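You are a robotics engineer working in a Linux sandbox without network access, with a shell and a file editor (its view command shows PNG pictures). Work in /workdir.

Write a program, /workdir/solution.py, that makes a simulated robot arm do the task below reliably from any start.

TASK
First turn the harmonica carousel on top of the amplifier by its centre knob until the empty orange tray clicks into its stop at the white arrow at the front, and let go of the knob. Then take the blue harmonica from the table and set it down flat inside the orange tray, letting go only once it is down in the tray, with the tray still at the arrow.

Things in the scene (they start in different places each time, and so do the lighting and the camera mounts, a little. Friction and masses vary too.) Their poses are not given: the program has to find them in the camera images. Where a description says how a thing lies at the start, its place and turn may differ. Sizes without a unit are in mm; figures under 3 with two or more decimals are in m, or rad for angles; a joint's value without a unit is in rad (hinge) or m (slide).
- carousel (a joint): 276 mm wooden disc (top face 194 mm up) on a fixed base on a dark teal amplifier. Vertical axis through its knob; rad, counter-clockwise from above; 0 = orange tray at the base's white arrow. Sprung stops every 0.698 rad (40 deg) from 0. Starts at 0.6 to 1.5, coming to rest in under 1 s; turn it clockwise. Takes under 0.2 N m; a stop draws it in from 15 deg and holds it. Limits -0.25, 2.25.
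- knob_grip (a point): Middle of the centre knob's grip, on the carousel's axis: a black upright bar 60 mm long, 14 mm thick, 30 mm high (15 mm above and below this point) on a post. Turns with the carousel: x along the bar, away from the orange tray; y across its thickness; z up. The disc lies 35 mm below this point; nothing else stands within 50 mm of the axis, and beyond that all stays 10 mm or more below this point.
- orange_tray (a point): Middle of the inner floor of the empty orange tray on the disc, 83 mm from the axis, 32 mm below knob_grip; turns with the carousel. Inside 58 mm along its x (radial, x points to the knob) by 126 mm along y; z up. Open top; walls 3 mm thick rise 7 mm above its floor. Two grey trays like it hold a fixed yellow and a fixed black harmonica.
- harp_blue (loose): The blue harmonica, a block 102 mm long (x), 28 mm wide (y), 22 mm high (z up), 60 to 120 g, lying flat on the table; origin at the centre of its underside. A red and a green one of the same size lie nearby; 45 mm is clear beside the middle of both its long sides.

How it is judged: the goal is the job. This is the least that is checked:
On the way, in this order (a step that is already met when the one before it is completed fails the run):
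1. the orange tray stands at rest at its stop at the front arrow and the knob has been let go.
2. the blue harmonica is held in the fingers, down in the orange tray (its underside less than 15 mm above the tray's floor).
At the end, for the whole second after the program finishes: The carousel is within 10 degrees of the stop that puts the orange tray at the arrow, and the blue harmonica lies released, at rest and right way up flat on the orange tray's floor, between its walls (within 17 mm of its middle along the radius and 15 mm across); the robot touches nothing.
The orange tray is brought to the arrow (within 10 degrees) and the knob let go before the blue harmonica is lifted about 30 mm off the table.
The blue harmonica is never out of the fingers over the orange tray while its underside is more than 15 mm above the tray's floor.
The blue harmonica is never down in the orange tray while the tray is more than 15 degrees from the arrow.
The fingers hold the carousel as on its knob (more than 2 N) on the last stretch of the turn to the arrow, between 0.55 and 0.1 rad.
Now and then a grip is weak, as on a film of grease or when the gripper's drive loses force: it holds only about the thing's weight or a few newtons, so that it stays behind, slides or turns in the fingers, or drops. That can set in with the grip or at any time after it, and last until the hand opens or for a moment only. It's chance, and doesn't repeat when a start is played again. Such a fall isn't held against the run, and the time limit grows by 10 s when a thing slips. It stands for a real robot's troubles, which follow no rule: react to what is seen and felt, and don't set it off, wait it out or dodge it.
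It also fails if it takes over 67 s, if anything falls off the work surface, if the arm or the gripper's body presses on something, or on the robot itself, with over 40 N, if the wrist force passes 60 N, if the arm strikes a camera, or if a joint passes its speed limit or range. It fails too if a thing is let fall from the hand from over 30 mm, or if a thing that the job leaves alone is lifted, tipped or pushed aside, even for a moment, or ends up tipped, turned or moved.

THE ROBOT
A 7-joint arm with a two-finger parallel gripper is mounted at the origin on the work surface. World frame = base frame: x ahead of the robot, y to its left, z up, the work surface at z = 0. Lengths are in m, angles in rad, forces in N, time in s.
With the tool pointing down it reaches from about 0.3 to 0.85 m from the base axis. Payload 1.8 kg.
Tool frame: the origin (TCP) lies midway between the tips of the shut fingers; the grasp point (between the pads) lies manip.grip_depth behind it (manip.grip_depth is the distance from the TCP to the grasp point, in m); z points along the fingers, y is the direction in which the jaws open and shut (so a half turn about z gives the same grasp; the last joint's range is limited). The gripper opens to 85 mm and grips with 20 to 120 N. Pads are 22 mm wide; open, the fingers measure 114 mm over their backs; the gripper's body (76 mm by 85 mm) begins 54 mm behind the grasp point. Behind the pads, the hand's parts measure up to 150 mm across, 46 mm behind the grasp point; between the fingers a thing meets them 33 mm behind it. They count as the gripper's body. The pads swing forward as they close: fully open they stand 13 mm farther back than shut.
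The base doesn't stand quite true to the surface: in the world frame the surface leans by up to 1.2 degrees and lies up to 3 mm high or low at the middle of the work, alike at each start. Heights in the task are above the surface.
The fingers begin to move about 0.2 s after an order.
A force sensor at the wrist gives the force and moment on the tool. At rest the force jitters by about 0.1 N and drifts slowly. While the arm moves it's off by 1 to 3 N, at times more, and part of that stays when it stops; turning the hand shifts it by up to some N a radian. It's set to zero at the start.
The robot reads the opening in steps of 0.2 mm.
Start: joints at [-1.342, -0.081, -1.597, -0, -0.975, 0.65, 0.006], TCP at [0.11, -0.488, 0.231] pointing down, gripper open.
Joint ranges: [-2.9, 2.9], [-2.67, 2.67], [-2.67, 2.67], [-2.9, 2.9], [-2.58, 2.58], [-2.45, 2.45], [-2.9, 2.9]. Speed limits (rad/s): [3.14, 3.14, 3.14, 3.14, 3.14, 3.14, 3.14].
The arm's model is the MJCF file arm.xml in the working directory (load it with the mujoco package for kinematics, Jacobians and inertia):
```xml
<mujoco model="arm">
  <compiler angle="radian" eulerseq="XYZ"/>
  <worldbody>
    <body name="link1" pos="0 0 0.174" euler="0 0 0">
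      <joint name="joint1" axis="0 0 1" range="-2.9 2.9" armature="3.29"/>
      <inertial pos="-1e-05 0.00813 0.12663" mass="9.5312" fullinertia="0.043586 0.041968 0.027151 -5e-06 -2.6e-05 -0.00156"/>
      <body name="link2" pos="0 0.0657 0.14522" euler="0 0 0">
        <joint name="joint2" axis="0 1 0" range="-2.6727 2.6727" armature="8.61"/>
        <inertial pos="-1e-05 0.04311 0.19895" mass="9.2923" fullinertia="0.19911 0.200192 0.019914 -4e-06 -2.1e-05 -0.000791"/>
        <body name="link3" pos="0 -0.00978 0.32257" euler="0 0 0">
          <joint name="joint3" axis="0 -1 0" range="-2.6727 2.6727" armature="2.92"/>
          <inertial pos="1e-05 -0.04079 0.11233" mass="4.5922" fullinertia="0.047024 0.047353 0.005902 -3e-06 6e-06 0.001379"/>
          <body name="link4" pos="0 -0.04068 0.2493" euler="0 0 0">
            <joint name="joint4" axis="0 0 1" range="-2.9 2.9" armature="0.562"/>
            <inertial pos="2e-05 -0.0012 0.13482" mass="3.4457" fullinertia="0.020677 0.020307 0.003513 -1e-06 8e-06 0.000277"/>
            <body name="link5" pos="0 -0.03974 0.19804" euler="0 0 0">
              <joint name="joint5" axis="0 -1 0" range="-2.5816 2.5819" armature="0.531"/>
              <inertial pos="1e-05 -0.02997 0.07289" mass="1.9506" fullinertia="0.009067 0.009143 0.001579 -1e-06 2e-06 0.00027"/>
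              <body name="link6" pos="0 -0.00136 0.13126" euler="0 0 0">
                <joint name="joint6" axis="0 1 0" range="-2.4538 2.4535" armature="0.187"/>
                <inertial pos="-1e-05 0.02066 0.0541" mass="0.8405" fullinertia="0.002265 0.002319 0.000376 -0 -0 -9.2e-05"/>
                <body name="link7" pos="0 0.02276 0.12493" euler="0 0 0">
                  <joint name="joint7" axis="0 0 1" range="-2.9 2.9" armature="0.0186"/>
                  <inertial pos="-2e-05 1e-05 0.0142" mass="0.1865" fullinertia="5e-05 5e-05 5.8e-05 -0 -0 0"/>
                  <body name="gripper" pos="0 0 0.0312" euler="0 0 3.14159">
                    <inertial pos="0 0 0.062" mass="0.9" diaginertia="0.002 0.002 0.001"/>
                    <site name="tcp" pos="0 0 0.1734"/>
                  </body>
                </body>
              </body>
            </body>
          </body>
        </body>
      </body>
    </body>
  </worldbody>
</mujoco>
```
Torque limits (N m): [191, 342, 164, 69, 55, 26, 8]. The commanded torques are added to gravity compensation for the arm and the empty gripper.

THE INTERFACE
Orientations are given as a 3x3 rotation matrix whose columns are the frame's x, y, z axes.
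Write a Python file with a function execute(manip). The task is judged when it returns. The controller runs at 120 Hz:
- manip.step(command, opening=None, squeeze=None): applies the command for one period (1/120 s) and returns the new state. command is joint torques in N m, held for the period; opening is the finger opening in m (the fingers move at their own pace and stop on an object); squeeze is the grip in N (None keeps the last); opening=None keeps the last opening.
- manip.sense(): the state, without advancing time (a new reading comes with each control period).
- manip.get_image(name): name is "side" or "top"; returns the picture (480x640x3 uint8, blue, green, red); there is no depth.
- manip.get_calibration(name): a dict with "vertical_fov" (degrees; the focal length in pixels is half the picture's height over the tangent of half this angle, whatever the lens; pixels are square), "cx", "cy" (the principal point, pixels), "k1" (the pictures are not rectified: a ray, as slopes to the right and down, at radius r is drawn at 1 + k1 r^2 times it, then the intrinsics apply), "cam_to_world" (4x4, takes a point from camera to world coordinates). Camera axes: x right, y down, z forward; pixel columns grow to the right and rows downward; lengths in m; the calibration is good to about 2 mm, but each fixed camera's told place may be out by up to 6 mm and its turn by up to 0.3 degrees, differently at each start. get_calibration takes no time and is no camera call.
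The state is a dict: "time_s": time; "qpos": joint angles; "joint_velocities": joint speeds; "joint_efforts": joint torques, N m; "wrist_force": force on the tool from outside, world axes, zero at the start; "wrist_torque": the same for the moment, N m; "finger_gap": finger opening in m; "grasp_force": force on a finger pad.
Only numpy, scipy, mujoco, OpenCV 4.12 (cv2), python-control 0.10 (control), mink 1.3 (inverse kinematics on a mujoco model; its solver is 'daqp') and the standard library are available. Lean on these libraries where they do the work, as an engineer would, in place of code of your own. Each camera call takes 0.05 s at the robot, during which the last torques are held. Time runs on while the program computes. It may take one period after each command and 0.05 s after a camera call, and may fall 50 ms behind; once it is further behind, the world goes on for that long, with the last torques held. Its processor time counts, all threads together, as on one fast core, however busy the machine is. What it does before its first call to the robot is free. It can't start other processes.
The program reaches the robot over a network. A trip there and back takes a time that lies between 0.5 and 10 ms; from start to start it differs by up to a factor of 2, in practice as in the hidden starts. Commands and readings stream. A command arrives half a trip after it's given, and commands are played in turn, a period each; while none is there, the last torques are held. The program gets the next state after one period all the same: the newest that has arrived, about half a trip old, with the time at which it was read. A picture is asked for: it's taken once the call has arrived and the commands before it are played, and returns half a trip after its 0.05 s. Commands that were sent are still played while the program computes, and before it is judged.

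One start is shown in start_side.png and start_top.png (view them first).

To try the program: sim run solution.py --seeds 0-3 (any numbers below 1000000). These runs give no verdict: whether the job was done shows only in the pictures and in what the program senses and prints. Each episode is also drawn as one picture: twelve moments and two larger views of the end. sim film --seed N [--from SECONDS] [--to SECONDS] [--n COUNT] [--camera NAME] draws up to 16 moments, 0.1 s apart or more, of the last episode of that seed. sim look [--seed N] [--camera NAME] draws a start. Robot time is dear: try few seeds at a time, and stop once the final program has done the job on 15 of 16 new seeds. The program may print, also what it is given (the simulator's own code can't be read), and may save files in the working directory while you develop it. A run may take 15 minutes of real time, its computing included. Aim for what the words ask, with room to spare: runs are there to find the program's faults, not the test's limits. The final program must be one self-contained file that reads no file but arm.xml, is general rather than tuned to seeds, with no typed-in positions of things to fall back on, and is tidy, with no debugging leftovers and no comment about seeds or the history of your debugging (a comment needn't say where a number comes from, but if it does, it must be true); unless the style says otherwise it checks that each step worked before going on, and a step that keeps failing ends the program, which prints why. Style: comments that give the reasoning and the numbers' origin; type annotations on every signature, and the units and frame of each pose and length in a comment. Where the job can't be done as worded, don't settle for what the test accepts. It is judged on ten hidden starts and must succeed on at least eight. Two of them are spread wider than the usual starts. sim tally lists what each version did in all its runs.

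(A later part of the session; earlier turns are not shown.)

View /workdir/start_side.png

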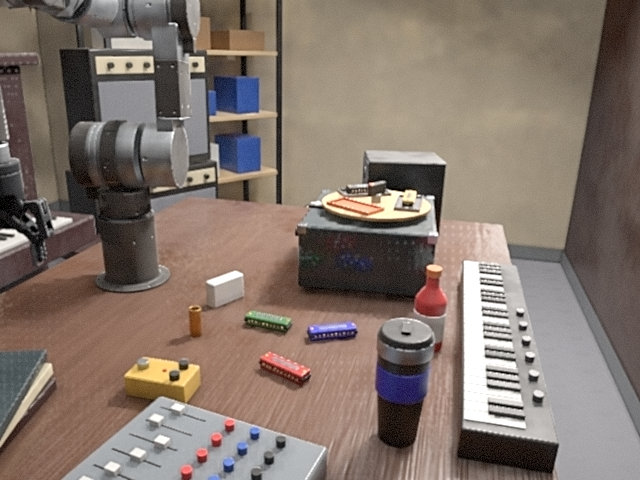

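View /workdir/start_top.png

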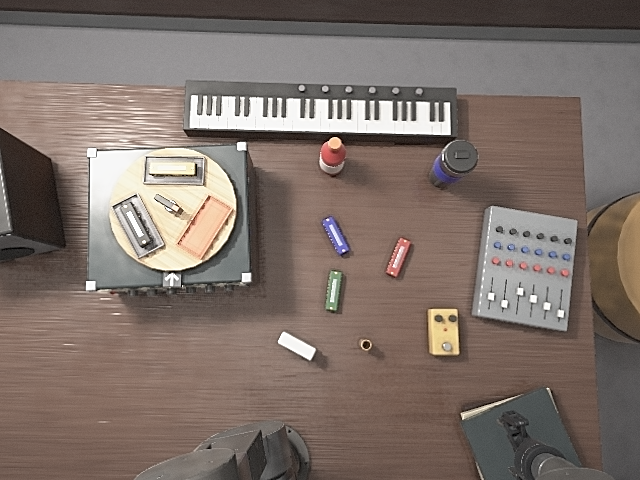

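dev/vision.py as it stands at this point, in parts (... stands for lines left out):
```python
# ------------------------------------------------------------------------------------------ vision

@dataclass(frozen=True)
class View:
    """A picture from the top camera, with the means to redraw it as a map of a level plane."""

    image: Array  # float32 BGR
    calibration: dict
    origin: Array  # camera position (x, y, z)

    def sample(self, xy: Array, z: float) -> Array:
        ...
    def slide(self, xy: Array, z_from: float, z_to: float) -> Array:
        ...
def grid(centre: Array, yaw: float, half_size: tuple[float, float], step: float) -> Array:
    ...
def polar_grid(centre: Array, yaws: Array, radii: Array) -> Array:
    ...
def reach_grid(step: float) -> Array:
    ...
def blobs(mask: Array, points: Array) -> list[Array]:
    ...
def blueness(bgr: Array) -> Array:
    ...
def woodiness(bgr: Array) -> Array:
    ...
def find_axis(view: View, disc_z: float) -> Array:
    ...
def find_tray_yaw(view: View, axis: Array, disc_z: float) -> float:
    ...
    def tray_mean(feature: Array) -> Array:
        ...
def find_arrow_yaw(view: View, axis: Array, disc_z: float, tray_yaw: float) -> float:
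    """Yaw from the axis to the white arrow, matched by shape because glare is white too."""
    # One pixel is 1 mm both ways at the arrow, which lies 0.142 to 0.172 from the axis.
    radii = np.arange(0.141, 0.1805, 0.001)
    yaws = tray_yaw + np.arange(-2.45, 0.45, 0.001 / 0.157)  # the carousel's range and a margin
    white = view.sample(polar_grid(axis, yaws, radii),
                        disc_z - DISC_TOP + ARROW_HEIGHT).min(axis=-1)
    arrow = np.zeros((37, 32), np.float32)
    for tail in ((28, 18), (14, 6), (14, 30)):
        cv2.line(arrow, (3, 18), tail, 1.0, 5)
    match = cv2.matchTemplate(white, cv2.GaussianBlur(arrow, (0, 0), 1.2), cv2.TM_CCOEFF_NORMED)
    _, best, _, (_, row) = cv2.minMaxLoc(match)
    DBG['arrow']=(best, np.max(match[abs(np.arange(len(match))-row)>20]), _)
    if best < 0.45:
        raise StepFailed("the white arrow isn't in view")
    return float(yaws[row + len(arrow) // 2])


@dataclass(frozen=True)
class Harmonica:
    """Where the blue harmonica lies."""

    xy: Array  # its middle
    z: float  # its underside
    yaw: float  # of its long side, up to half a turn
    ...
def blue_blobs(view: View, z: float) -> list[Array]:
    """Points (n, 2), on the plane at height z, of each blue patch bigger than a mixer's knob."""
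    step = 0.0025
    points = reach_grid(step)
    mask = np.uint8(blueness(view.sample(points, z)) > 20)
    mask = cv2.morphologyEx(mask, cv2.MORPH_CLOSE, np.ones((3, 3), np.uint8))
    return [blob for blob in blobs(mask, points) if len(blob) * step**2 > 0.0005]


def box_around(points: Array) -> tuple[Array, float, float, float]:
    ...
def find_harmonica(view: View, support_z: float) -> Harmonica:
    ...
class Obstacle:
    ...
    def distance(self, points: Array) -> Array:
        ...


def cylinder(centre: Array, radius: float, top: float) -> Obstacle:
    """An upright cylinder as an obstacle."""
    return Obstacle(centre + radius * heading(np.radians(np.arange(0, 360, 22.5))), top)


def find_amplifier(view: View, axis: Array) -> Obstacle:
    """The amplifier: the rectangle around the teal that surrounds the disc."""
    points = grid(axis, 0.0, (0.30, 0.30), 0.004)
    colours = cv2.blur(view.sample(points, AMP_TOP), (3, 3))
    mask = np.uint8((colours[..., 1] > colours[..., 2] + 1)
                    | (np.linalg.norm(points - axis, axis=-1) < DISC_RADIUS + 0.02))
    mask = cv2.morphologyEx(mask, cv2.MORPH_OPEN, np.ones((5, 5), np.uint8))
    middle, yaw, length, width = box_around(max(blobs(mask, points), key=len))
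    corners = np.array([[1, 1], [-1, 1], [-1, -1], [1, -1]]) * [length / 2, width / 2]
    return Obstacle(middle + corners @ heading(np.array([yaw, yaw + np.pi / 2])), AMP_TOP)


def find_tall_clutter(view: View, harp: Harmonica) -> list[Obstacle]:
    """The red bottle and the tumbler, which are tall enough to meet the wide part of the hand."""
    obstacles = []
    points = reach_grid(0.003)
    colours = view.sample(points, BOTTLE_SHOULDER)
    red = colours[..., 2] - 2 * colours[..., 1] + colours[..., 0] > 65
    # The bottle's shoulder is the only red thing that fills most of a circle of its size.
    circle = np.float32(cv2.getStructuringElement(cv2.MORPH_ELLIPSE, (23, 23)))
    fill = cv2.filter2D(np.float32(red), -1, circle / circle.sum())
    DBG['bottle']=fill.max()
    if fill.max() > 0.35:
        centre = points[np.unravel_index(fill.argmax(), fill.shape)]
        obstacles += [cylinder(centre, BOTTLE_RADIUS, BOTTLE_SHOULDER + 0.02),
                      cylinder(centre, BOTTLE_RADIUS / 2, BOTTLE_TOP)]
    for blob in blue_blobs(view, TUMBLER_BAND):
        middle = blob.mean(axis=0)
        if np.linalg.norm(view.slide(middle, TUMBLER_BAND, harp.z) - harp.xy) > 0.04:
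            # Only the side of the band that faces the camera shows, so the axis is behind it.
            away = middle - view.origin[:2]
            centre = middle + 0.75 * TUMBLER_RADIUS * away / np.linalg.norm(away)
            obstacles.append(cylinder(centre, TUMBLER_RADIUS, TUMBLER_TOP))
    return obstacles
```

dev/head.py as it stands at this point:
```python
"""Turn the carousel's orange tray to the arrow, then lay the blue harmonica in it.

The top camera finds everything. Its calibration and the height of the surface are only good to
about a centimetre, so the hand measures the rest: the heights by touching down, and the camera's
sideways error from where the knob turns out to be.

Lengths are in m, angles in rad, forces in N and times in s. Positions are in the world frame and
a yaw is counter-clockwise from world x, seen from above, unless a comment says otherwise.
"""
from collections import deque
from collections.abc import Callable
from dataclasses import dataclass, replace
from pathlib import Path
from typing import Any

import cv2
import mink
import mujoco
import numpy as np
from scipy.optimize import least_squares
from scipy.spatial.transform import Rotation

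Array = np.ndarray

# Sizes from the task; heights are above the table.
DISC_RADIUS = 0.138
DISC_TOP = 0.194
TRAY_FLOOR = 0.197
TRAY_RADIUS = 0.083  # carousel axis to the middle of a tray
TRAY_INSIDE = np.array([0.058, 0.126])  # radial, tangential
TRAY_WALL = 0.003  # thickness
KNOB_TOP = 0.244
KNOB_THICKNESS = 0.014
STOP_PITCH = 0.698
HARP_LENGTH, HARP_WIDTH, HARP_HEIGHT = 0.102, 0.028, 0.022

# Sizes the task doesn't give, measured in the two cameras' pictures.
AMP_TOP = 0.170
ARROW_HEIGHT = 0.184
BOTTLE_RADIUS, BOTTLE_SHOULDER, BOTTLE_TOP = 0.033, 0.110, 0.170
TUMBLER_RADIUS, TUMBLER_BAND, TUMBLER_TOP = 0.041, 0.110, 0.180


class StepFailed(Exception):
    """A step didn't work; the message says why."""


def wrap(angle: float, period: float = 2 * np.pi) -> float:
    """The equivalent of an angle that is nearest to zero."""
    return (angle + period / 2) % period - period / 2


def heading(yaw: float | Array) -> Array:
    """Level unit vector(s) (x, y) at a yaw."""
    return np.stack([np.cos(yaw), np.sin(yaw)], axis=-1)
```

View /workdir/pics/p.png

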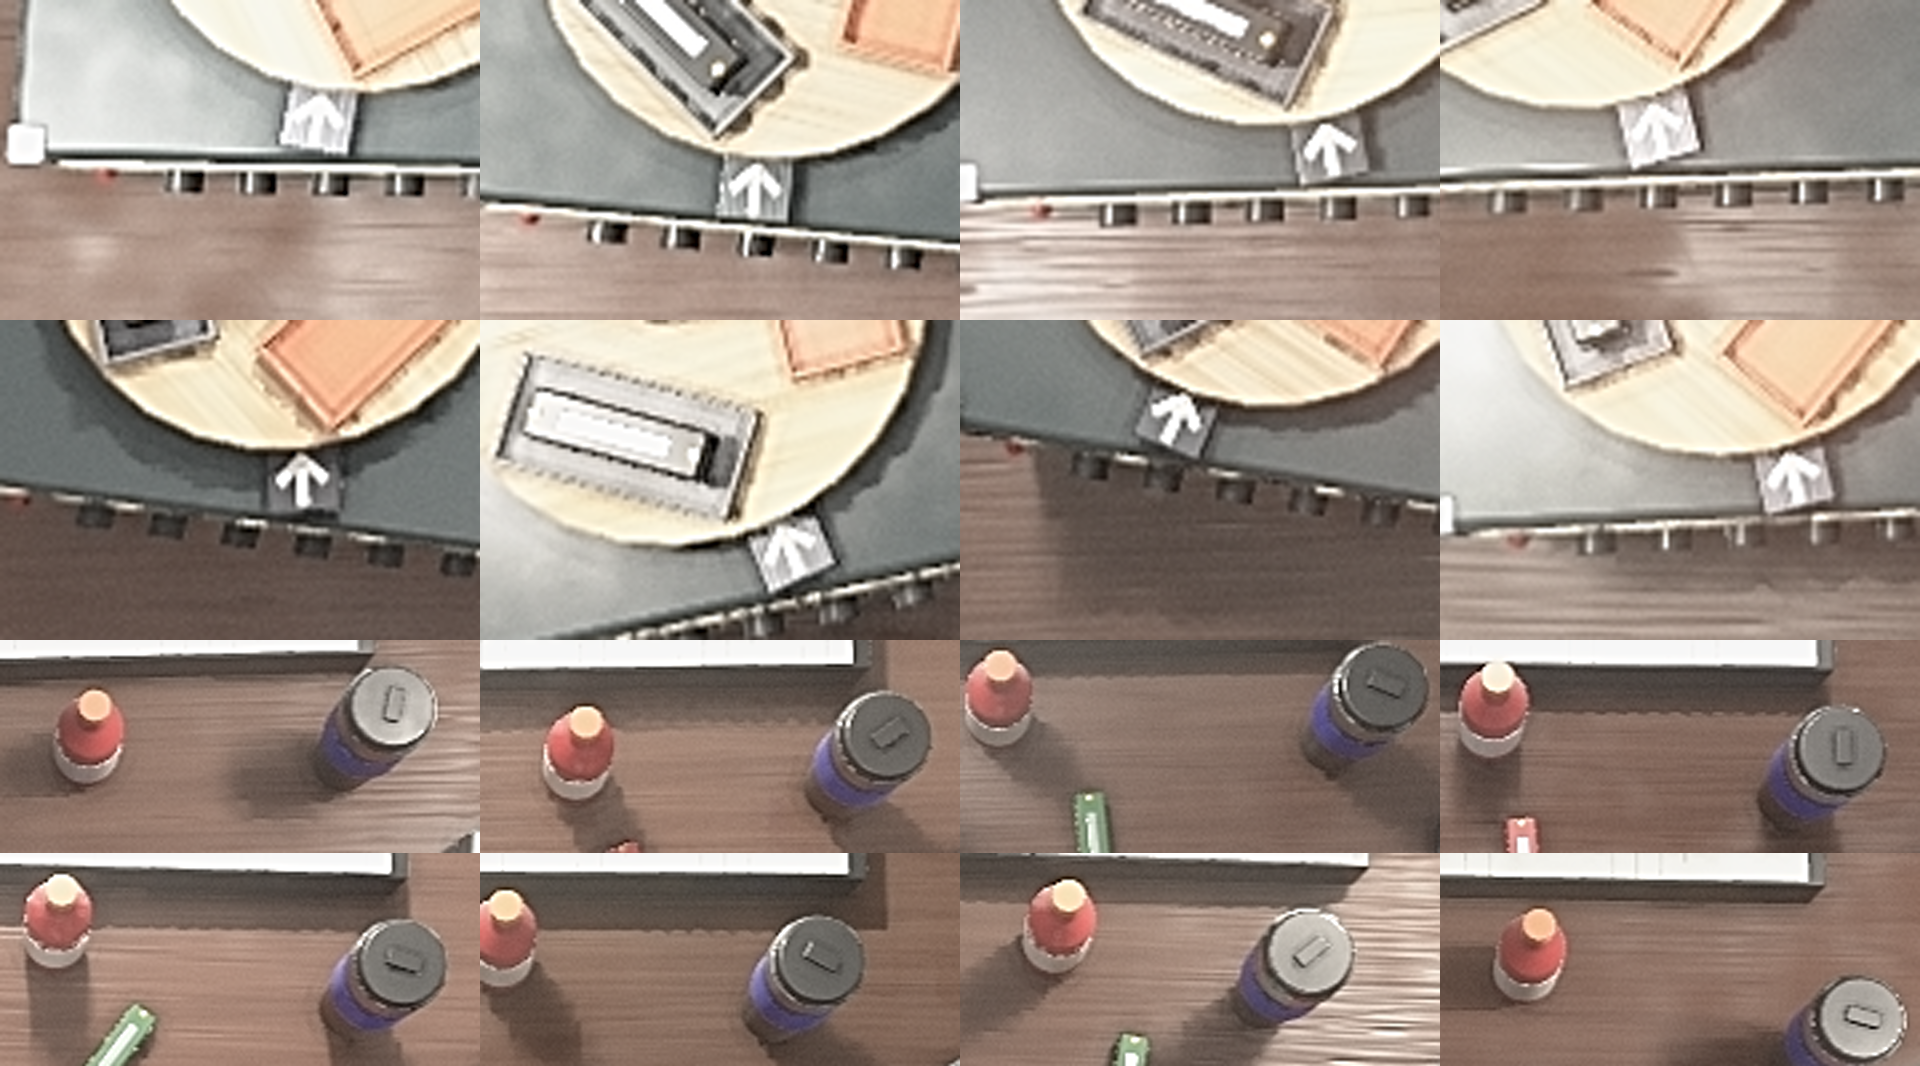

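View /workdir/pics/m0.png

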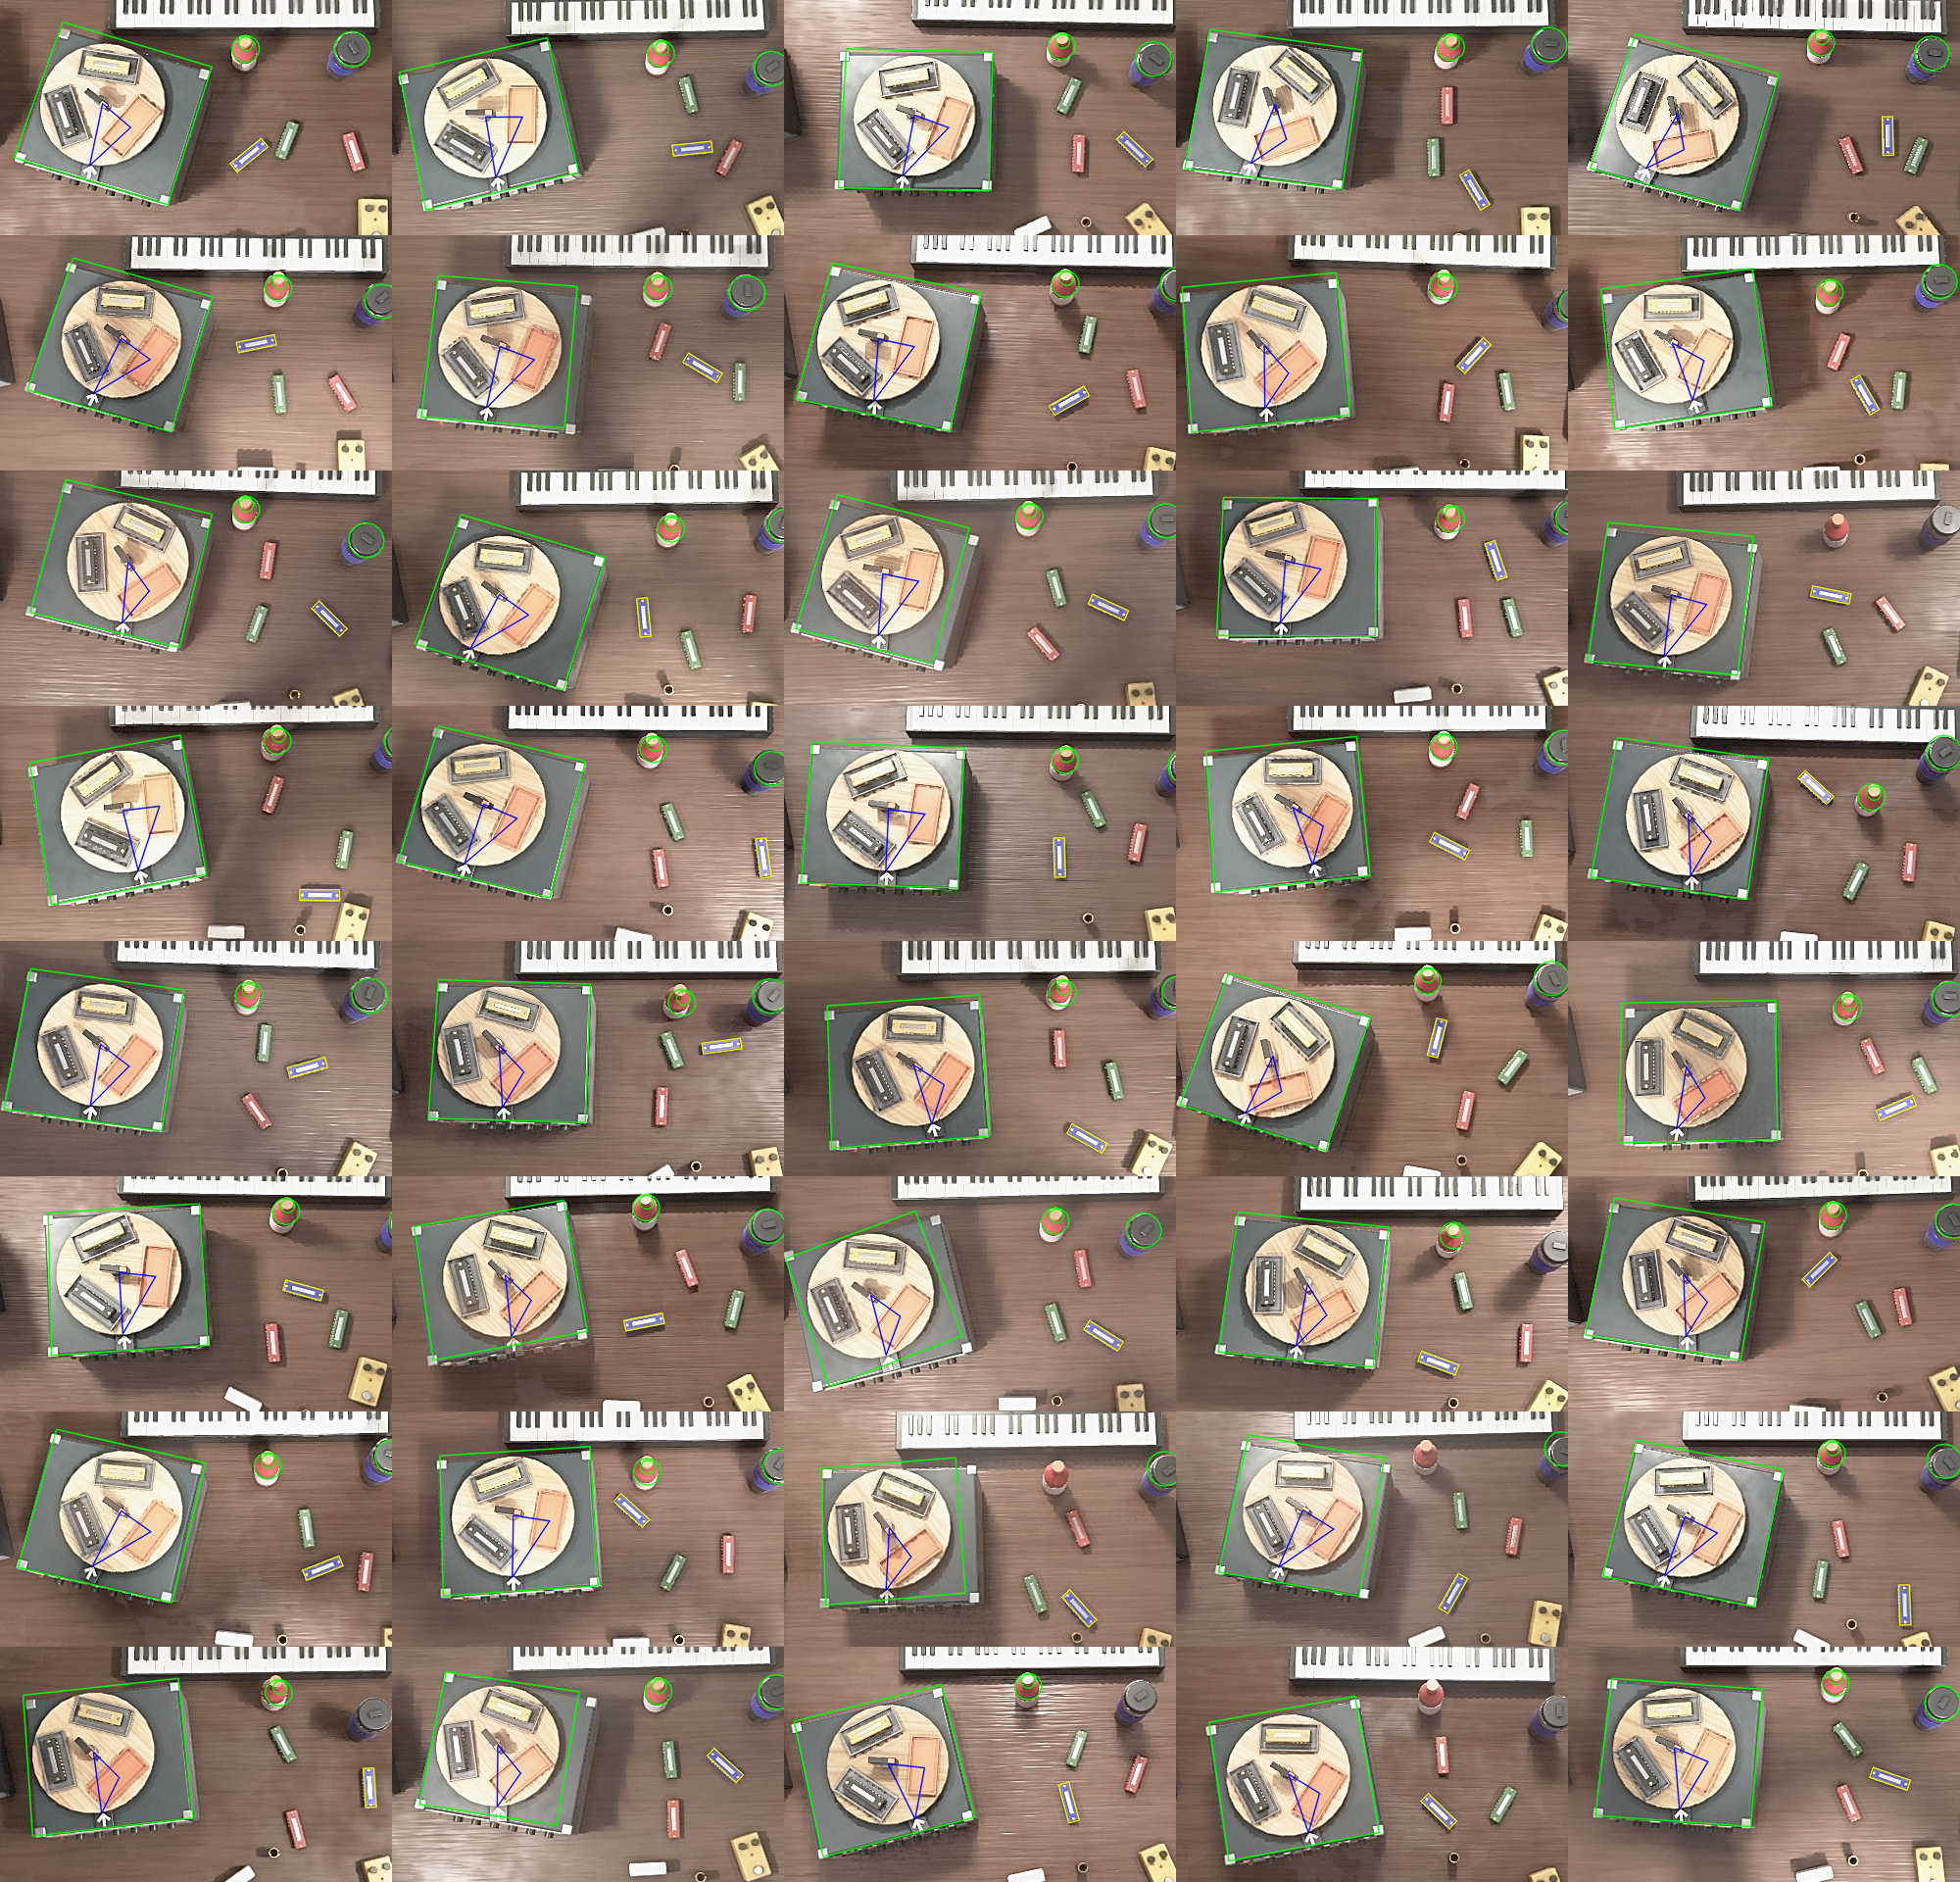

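```bash
cd /workdir/dev; python - <<'E'
s=open('vision.py').read()
a=s.index("    # One pixel is 1 mm both ways"); b=s.index("@dataclass(frozen=True)\nclass Harmonica")
s=s[:a]+'''    # One pixel is 1 mm both ways at the arrow, which points inwards from 0.172 to 0.142 off the
    # axis, on a plate 40 mm wide. Its tip is left out, because the disc's rim may hide it.
    radii = np.arange(0.145, 0.1735, 0.001)
    yaws = tray_yaw + np.arange(-2.5, 0.5, 0.001 / 0.157)  # the carousel's range and a margin
    white = view.sample(polar_grid(axis, yaws, radii),
                        disc_z - DISC_TOP + ARROW_HEIGHT).min(axis=-1)
    matches = []
    for glare in (0.0, 0.4, 0.8):  # how near the plate comes to the arrow's white
        arrow = np.zeros((53, 24), np.float32)
        arrow[7:46] = glare
        for tail in ((24, 26), (10, 14), (10, 38)):
            cv2.line(arrow, (-1, 26), tail, 1.0, 5)
        _, match, _, (_, row) = cv2.minMaxLoc(
            m := cv2.matchTemplate(white, cv2.GaussianBlur(arrow, (0, 0), 1.2), cv2.TM_CCOEFF_NORMED))
        DBG.setdefault('am',[]).append(m.max(axis=1))
        matches.append((match, row + len(arrow) // 2))
    match, row = max(matches)
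    m=np.max(DBG['am'],0); DBG['arrow']=(match, np.max(m[abs(np.arange(len(m))+26-row)>25]))
    if match < 0.5:
        raise StepFailed("the white arrow isn't in view")
    return float(yaws[row])


'''+s[b:]
a=s.index("def find_amplifier"); b=s.index("def find_tall_clutter")
s=s[:a]+'''def find_amplifier(view: View, axis: Array) -> Obstacle:
    """The amplifier, from the bright caps on the four corners of its top."""
    step, slack = 0.004, 18  # its middle is sought up to this many pixels off the axis
    points = grid(axis, 0.0, (0.32, 0.32), step)
    white = view.sample(points, AMP_TOP).min(axis=-1)
    spots = np.clip(cv2.GaussianBlur(white, (0, 0), 1.5) - cv2.GaussianBlur(white, (0, 0), 5), 0, 30)
    signs = np.array([[1, 1], [-1, 1], [-1, -1], [1, -1]])
    fits = []
    for yaw in np.radians(np.arange(-90, 90, 1.5)):
        axes = heading(np.array([yaw, yaw + np.pi / 2]))
        caps = np.int32(np.round(signs * (AMP_SIZE / 2 - 0.011) @ axes / step)) + len(points) // 2
        score = sum(spots[j - slack:j + slack + 1, i - slack:i + slack + 1] for i, j in caps)
        _, best, _, at = cv2.minMaxLoc(score)
        fits.append((best, axis + (np.array(at) - slack) * step + signs * AMP_SIZE / 2 @ axes))
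    return Obstacle(max(fits, key=lambda fit: fit[0])[1], AMP_TOP)


'''+s[b:]
s=s.replace('''    red = colours[..., 2] - 2 * colours[..., 1] + colours[..., 0] > 65
''','''    redness = cv2.blur(colours[..., 2] - 2 * colours[..., 1] + colours[..., 0], (2, 2))
    red = redness > np.median(redness) + 35  # redder than the table; orange and yellow are not
''')
s=s.replace("blueness(view.sample(points, z)) > 20","blueness(cv2.blur(view.sample(points, z), (3, 3))) > 12").replace("> 0.0005]","> 0.00045]")
open('vision.py','w').write(s)
s=open('head.py').read().replace("AMP_TOP = 0.170\n","AMP_TOP = 0.170\nAMP_SIZE = np.array([0.320, 0.360])  # depth, width\n"); open('head.py','w').write(s)
E
python vtest.py | cut -c1-130
```

View /workdir/pics/m1.png

```text
c0 [0.593 0.221] 59.7 arrow 0.91 0.56 [[0.92, 0.97, 101.02, 33.35, 1.87, 0.0]] b0.64 4 [23. 23. 52. 66.]
c1 [0.564 0.261] 78.6 arrow 0.88 0.41 [[-0.09, 0.69, 76.01, 40.66, 17.11, -8.0], [0.94, 0.98, 99.08, 33.8, 0.4, 0.0]] b0.67 4 [15.
c2 [0.542 0.191] 79.4 arrow 0.93 0.43 [[0.95, 0.99, 101.16, 32.86, 1.65, 1.0]] b0.61 4 [15. 17. 43. 57.]
c3 [0.582 0.235] 40.0 arrow 0.90 0.47 [[0.12, 0.69, 76.12, 41.69, 13.35, 0.0], [0.91, 0.99, 100.78, 34.42, 1.38, 0.0]] b0.68 6 [14
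c4 [0.566 0.215] 39.6 arrow 0.88 0.47 [[0.86, 0.99, 97.5, 32.5, 2.51, 1.0]] b0.63 4 [12. 17. 40. 54.]
c5 [0.591 0.207] 78.6 arrow 0.92 0.50 [[0.92, 0.98, 100.06, 33.08, 2.08, 0.0]] b0.65 4 [14. 17. 44. 58.]
c6 [0.574 0.211] 79.4 arrow 0.94 0.54 [[0.94, 0.99, 99.51, 32.75, 2.04, 0.0]] b0.62 4 [13. 17. 43. 58.]
c7 [0.576 0.269] 80.1 arrow 0.90 0.20 [[0.25, 0.62, 76.47, 35.25, 11.53, -8.0], [0.9, 0.98, 98.71, 32.48, 1.33, 0.0]] b0.60 4 [13.
c8 [0.565 0.25 ] 39.2 arrow 0.94 0.47 [[0.96, 0.95, 100.16, 32.15, 0.89, 1.0]] b0.62 4 [15. 18. 46. 60.]
c9 [0.598 0.23 ] 40.3 arrow 0.90 0.58 [[0.93, 0.97, 98.74, 33.3, 1.76, 0.0]] b0.64 4 [17. 18. 50. 59.]
c10 [0.593 0.17 ] 40.3 arrow 0.93 0.49 [[0.93, 0.99, 97.81, 33.24, 1.92, 0.0]] b0.63 4 [14. 18. 39. 57.]
c11 [0.544 0.24 ] 81.2 arrow 0.93 0.37 [[0.96, 0.99, 99.13, 32.6, 0.22, 0.0]] b0.66 4 [16. 21. 46. 61.]
100 [0.586 0.245] 80.8 arrow 0.93 0.52 [[0.95, 0.99, 98.48, 33.18, 1.52, 0.0]] b0.65 4 [14. 19. 46. 61.]
101 [0.616 0.222] 80.1 arrow 0.95 0.52 [[-0.07, 0.66, 77.83, 35.35, 11.6, 8.0], [0.94, 0.93, 102.77, 34.79, 2.24, -1.0]] b0.69 4 [
102 [0.538 0.233] 79.4 arrow 0.79 0.56 [[0.9, 0.91, 97.08, 32.36, 1.04, 0.0]] b0.46 3 [20. 19. 44. 63.]
103 [0.583 0.19 ] 81.6 arrow 0.95 0.55 [[0.95, 0.87, 100.0, 32.5, 2.12, 0.0]] b0.66 4 [18. 19. 49. 59.]
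104 [0.597 0.261] 82.3 arrow 0.95 0.52 [[0.9, 0.88, 100.76, 34.02, 1.91, 1.0]] b0.63 4 [14. 18. 39. 55.]
105 [0.585 0.232] 83.4 arrow 0.92 0.32 [[0.95, 0.99, 102.61, 34.72, 1.36, 0.0]] b0.67 4 [13. 18. 44. 57.]
106 [0.594 0.154] 38.5 arrow 0.88 0.62 [[0.94, 0.96, 99.91, 34.66, 2.68, 0.0]] b0.64 4 [14. 22. 57. 75.]
107 [0.591 0.205] 37.8 arrow 0.88 0.33 [[0.93, 0.89, 99.51, 31.3, 1.44, 0.0]] b0.63 4 [18. 23. 53. 60.]
108 [0.576 0.196] 35.9 arrow 0.92 0.24 [[0.33, 0.67, 78.44, 35.36, 11.63, -8.0], [0.81, 0.93, 100.02, 33.14, 0.41, -1.0]] b0.58 8 
109 [0.586 0.241] 60.4 arrow 0.95 0.56 [[0.91, 0.94, 101.3, 34.0, 1.07, 0.0]] b0.68 4 [14. 17. 54. 59.]
110 [0.583 0.226] 38.9 arrow 0.95 0.49 [[0.89, 0.89, 101.12, 32.53, 1.87, 0.0]] b0.60 4 [12. 18. 41. 58.]
111 [0.54  0.174] 39.2 arrow 0.94 0.43 [[0.92, 0.92, 98.59, 32.3, 1.81, 0.0]] b0.64 4 [14. 19. 46. 57.]
112 [0.559 0.248] 38.9 arrow 0.93 0.32 [[0.93, 0.94, 99.44, 32.74, 0.26, 0.0]] b0.62 4 [12. 17. 42. 57.]
113 [0.535 0.199] 38.9 arrow 0.81 0.58 [[0.95, 0.95, 98.81, 31.84, 0.82, 0.0]] b0.62 4 [13. 17. 42. 74.]
114 [0.603 0.199] 78.6 arrow 0.91 0.44 [[0.06, 0.7, 76.03, 37.53, 16.15, -5.0], [0.93, 0.98, 102.05, 33.72, 2.23, 0.0]] b0.65 4 [1
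115 [0.597 0.212] 38.9 arrow 0.91 0.22 [[0.92, 0.96, 102.47, 33.83, 0.48, 0.0]] b0.63 4 [12. 17. 43. 63.]
116 [0.55 0.27] 38.5 arrow 0.91 0.50 [[0.96, 0.98, 101.49, 33.92, 1.24, 0.0]] b0.64 4 [19. 21. 45. 71.]
117 [0.576 0.171] 41.4 arrow 0.91 0.32 [[0.95, 0.94, 100.39, 33.53, 0.78, 1.0]] b0.63 4 [12. 18. 51. 60.]
118 [0.597 0.207] 37.8 arrow 0.91 0.57 [[0.91, 0.99, 101.28, 32.92, 1.86, 1.0]] b0.65 4 [13. 17. 42. 61.]
119 [0.596 0.194] 80.5 arrow 0.96 0.34 [[0.13, 0.66, 79.0, 41.0, 14.38, -5.0], [0.95, 0.98, 103.06, 33.89, 1.04, 0.0]] b0.67 4 [12
120 [0.585 0.194] 80.5 arrow 0.93 0.57 [[0.95, 0.95, 99.4, 32.49, 1.57, 1.0]] b0.62 5 [13. 17. 44. 55.]
121 [0.557 0.229] 39.2 arrow 0.91 0.33 [[0.92, 0.99, 99.9, 32.09, 2.05, 0.0]] b0.58 4 [13. 17. 46. 62.]
122 [0.598 0.182] 79.4 arrow 0.83 0.50 [[0.9, 0.99, 97.68, 31.94, 1.73, 0.0]] b0.39 4 [13. 17. 38. 52.]
123 [0.582 0.204] 80.8 arrow 0.87 0.45 [[0.93, 0.99, 97.5, 32.5, 2.37, 1.0]] b0.57 4 [12. 17. 38. 57.]
124 [0.581 0.256] 36.3 arrow 0.95 0.52 [[0.91, 0.89, 100.32, 33.77, 2.31, 0.0]] b0.61 4 [12. 17. 41. 55.]
125 [0.597 0.229] 38.5 arrow 0.88 0.54 [[0.96, 0.99, 101.0, 35.34, 1.72, 0.0]] b0.63 4 [13. 18. 38. 55.]
126 [0.555 0.232] 56.4 arrow 0.93 0.39 [[0.95, 0.9, 99.52, 32.69, 0.46, 0.0]] b0.57 4 [13. 17. 43. 56.]
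127 [0.531 0.212] 38.5 arrow 0.94 0.34 [[0.96, 0.93, 98.99, 31.82, 0.92, 1.0]] b0.53 4 [14. 17. 44. 65.]
128 [0.592 0.228] 60.8 arrow 0.95 0.31 [[0.94, 0.99, 99.11, 33.86, 1.97, 0.0]] b0.65 4 [22. 26. 57. 71.]
129 [0.54  0.196] 80.8 arrow 0.91 0.44 [[0.94, 0.98, 99.73, 33.54, 0.35, -1.0]] b0.62 4 [14. 17. 38. 55.]
130 [0.557 0.189] 83.8 arrow 0.81 0.56 [[0.95, 0.98, 99.13, 33.59, 1.44, 0.0]] b0.62 4 [14. 17. 41. 55.]
131 [0.599 0.238] 83.8 arrow 0.90 0.35 [[0.92, 0.96, 102.12, 33.21, 1.89, 1.0]] b0.67 4 [12. 17. 37. 55.]
132 [0.524 0.246] 80.8 arrow 0.91 0.47 [[0.94, 0.99, 98.99, 33.59, 2.08, 0.0]] b0.61 4 [13. 17. 44. 56.]
133 [0.575 0.183] 84.1 arrow 0.74 0.64 [[0.19, 0.69, 76.01, 37.12, 13.16, -8.0], [0.96, 0.99, 100.57, 35.77, 3.05, 1.0]] b0.60 4 [
134 [0.591 0.25 ] 37.8 arrow 0.95 0.54 [[0.94, 0.99, 97.24, 32.41, 0.67, -1.0]] b0.54 4 [11. 17. 38. 52.]
135 [0.562 0.191] 80.5 arrow 0.90 0.58 [[0.06, 0.72, 76.12, 39.97, 11.98, -8.0], [0.94, 0.99, 101.6, 34.57, 1.6, 0.0]] b0.68 6 [12
136 [0.566 0.192] 40.0 arrow 0.93 0.49 [[0.95, 0.98, 101.74, 33.54, 2.15, 1.0]] b0.68 4 [13. 17. 41. 55.]
137 [0.601 0.186] 40.3 arrow 0.88 0.64 [[0.92, 0.98, 98.82, 33.2, 1.16, -1.0]] b0.61 4 [13. 16. 36. 54.]
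138 [0.572 0.264] 40.0 arrow 0.89 0.44 [[0.93, 0.99, 99.87, 32.8, 1.98, 0.0]] b0.57 4 [11. 17. 43. 54.]
139 [0.567 0.194] 80.5 arrow 0.89 0.27 [[0.9, 0.98, 99.5, 32.42, 1.07, 0.0]] b0.49 4 [12. 18. 45. 59.]
140 [0.583 0.251] 39.6 arrow 0.94 0.23 [[0.94, 0.9, 100.38, 34.02, 1.11, 1.0]] b0.62 4 [14. 17. 37. 53.]
141 [0.577 0.244] 60.0 arrow 0.90 0.54 [[0.95, 0.96, 101.5, 35.73, 2.84, 0.0]] b0.68 4 [12. 17. 43. 56.]
142 [0.546 0.22 ] 38.5 arrow 0.91 0.56 [[0.94, 0.97, 101.23, 33.92, 1.93, 0.0]] b0.65 4 [13. 17. 43. 61.]
143 [0.565 0.27 ] 35.6 arrow 0.95 0.57 [[0.79, 0.93, 98.61, 31.94, 1.99, 0.0]] b0.55 4 [13. 17. 38. 58.]
144 [0.559 0.172] 41.4 arrow 0.95 0.31 [[0.92, 0.95, 99.52, 31.24, 1.77, 0.0]] b0.60 4 [14. 17. 46. 68.]
145 [0.56  0.211] 39.2 arrow 0.94 0.51 [[0.96, 0.96, 101.41, 34.17, 1.38, 0.0]] b0.68 4 [12. 18. 43. 60.]
146 [0.583 0.203] 39.2 arrow 0.91 0.20 [[0.95, 0.99, 100.4, 32.96, 1.31, 0.0]] b0.49 4 [13. 17. 39. 55.]
147 [0.585 0.216] 35.6 arrow 0.87 0.56 [[0.94, 0.9, 100.27, 33.61, 0.84, 1.0]] b0.59 4 [13. 18. 40. 58.]
148 [0.546 0.248] 82.7 arrow 0.90 0.35 [[0.91, 0.94, 98.36, 32.79, 1.29, 0.0]] b0.57 4 [13. 17. 42. 60.]
149 [0.55  0.168] 81.9 arrow 0.90 0.48 [[0.91, 0.99, 100.26, 34.48, 1.17, 0.0]] b0.63 4 [13. 19. 41. 58.]
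150 [0.553 0.27 ] 37.8 arrow 0.94 0.51 [[0.94, 0.96, 101.74, 33.54, 1.85, -1.0]] b0.69 4 [14. 17. 45. 54.]
151 [0.572 0.199] 37.0 arrow 0.92 0.62 [[0.27, 0.69, 76.2, 41.05, 12.92, -3.0], [0.92, 0.99, 99.41, 31.84, 2.36, 0.0]] b0.56 4 [13
152 [0.557 0.206] 38.9 arrow 0.94 0.34 [[0.91, 0.87, 98.32, 33.87, 1.1, 0.0]] b0.61 4 [13. 17. 38. 56.]
153 [0.59  0.249] 80.1 arrow 0.91 0.50 [[0.93, 0.9, 97.58, 31.35, 2.24, 0.0]] b0.60 4 [13. 18. 38. 59.]
154 [0.567 0.217] 79.0 arrow 0.93 0.53 [[0.02, 0.7, 75.57, 32.96, 11.67, 8.0], [0.94, 0.99, 100.82, 33.87, 1.2, 0.0]] b0.67 4 [13.
155 [0.538 0.278] 38.1 arrow 0.94 0.37 [[0.86, 0.87, 99.0, 31.95, 1.81, 0.0]] b0.59 4 [13. 18. 40. 59.]
156 [0.532 0.172] 40.7 arrow 0.83 0.46 [[0.87, 0.89, 96.72, 33.49, 1.07, 0.0]] b0.58 4 [13. 18. 46. 56.]
157 [0.554 0.282] 80.1 arrow 0.87 0.54 [[0.92, 0.98, 100.19, 33.61, 2.09, 1.0]] b0.57 4 [13. 17. 43. 58.]
158 [0.587 0.276] 40.7 arrow 0.92 0.64 [[0.02, 0.72, 75.11, 38.51, 12.41, -8.0], [0.9, 0.99, 101.24, 32.93, 2.47, 0.0]] b0.61 4 [1
159 [0.573 0.199] 42.2 arrow 0.76 0.28 [[0.89, 0.98, 100.72, 33.05, 1.53, -1.0]] b0.55 4 [14. 17. 38. 60.]
160 [0.587 0.22 ] 38.1 arrow 0.89 0.20 [[0.95, 0.99, 98.49, 32.75, 0.13, 0.0]] b0.57 3 [13. 18. 42. 59.]
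161 [0.545 0.213] 35.6 arrow 0.84 0.25 [[0.93, 0.97, 99.21, 33.79, 1.2, 0.0]] b0.60 4 [13. 17. 40. 56.]
162 [0.549 0.191] 84.5 arrow 0.88 0.34 [[0.93, 0.99, 100.77, 34.51, 2.38, 0.0]] b0.65 4 [15. 19. 45. 55.]
163 [0.596 0.169] 57.8 arrow 0.93 0.29 [[0.94, 0.99, 101.78, 34.5, 1.5, 0.0]] b0.64 4 [13. 17. 43. 58.]
164 [0.556 0.22 ] 39.2 arrow 0.86 0.50 [[0.96, 0.99, 100.01, 32.49, 1.79, 0.0]] b0.66 4 [12. 17. 41. 57.]
165 [0.589 0.211] 79.4 arrow 0.93 0.55 [[0.94, 0.99, 100.78, 33.97, 2.05, 1.0]] b0.62 4 [11. 17. 39. 56.]
166 [0.583 0.214] 38.5 arrow 0.93 0.33 [[0.91, 0.99, 100.4, 34.1, 1.55, 0.0]] b0.59 4 [13. 19. 42. 55.]
167 [0.528 0.211] 81.2 arrow 0.89 0.51 [[0.84, 0.91, 100.78, 34.47, 0.92, 1.0]] b0.58 4 [13. 17. 37. 54.]
168 [0.539 0.178] 40.3 arrow 0.85 0.47 [[0.9, 0.91, 98.22, 31.8, 1.5, 1.0]] b0.61 4 [15. 17. 44. 55.]
169 [0.556 0.222] 83.8 arrow 0.89 0.40 [[0.9, 0.99, 99.15, 31.9, 1.04, 0.0]] b0.54 4 [14. 17. 42. 56.]
170 [0.564 0.272] 81.9 arrow 0.93 0.56 [[0.91, 0.9, 97.5, 32.5, 0.76, 0.0]] b0.63 4 [12. 17. 41. 53.]
171 [0.562 0.255] 80.1 arrow 0.90 0.51 [[0.96, 0.99, 100.51, 34.1, 1.98, 0.0]] b0.68 4 [13. 17. 38. 56.]
172 [0.537 0.228] 40.3 arrow 0.96 0.48 [[0.94, 0.98, 101.79, 34.52, 0.77, -1.0]] b0.64 4 [12. 20. 44. 55.]
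173 [0.534 0.24 ] 78.6 arrow 0.95 0.51 [[0.93, 0.99, 97.58, 31.99, 0.9, 0.0]] b0.46 3 [11. 17. 37. 57.]
174 [0.571 0.234] 80.8 arrow 0.93 0.35 [[0.91, 0.99, 101.73, 34.05, 1.11, 0.0]] b0.63 4 [15. 18. 46. 57.]
175 [0.577 0.205] 38.9 arrow 0.87 0.43 [[0.93, 0.98, 101.24, 33.3, 1.26, 0.0]] b0.59 4 [13. 18. 42. 60.]
176 [0.602 0.199] 37.8 arrow 0.94 0.56 [[0.91, 0.92, 98.17, 31.92, 1.61, 0.0]] b0.62 4 [12. 18. 42. 58.]
177 [0.572 0.164] 41.4 arrow 0.91 0.60 [[0.91, 0.99, 97.57, 32.85, 1.5, 0.0]] b0.67 4 [14. 17. 39. 57.]
178 [0.577 0.199] 38.5 arrow 0.84 0.50 [[0.9, 0.98, 98.61, 32.87, 1.18, 0.0]] b0.56 4 [15. 18. 42. 60.]
179 [0.581 0.231] 35.9 arrow 0.85 0.45 [[0.91, 0.97, 98.96, 32.01, 1.93, 0.0]] b0.63 4 [14. 18. 39. 61.]
```

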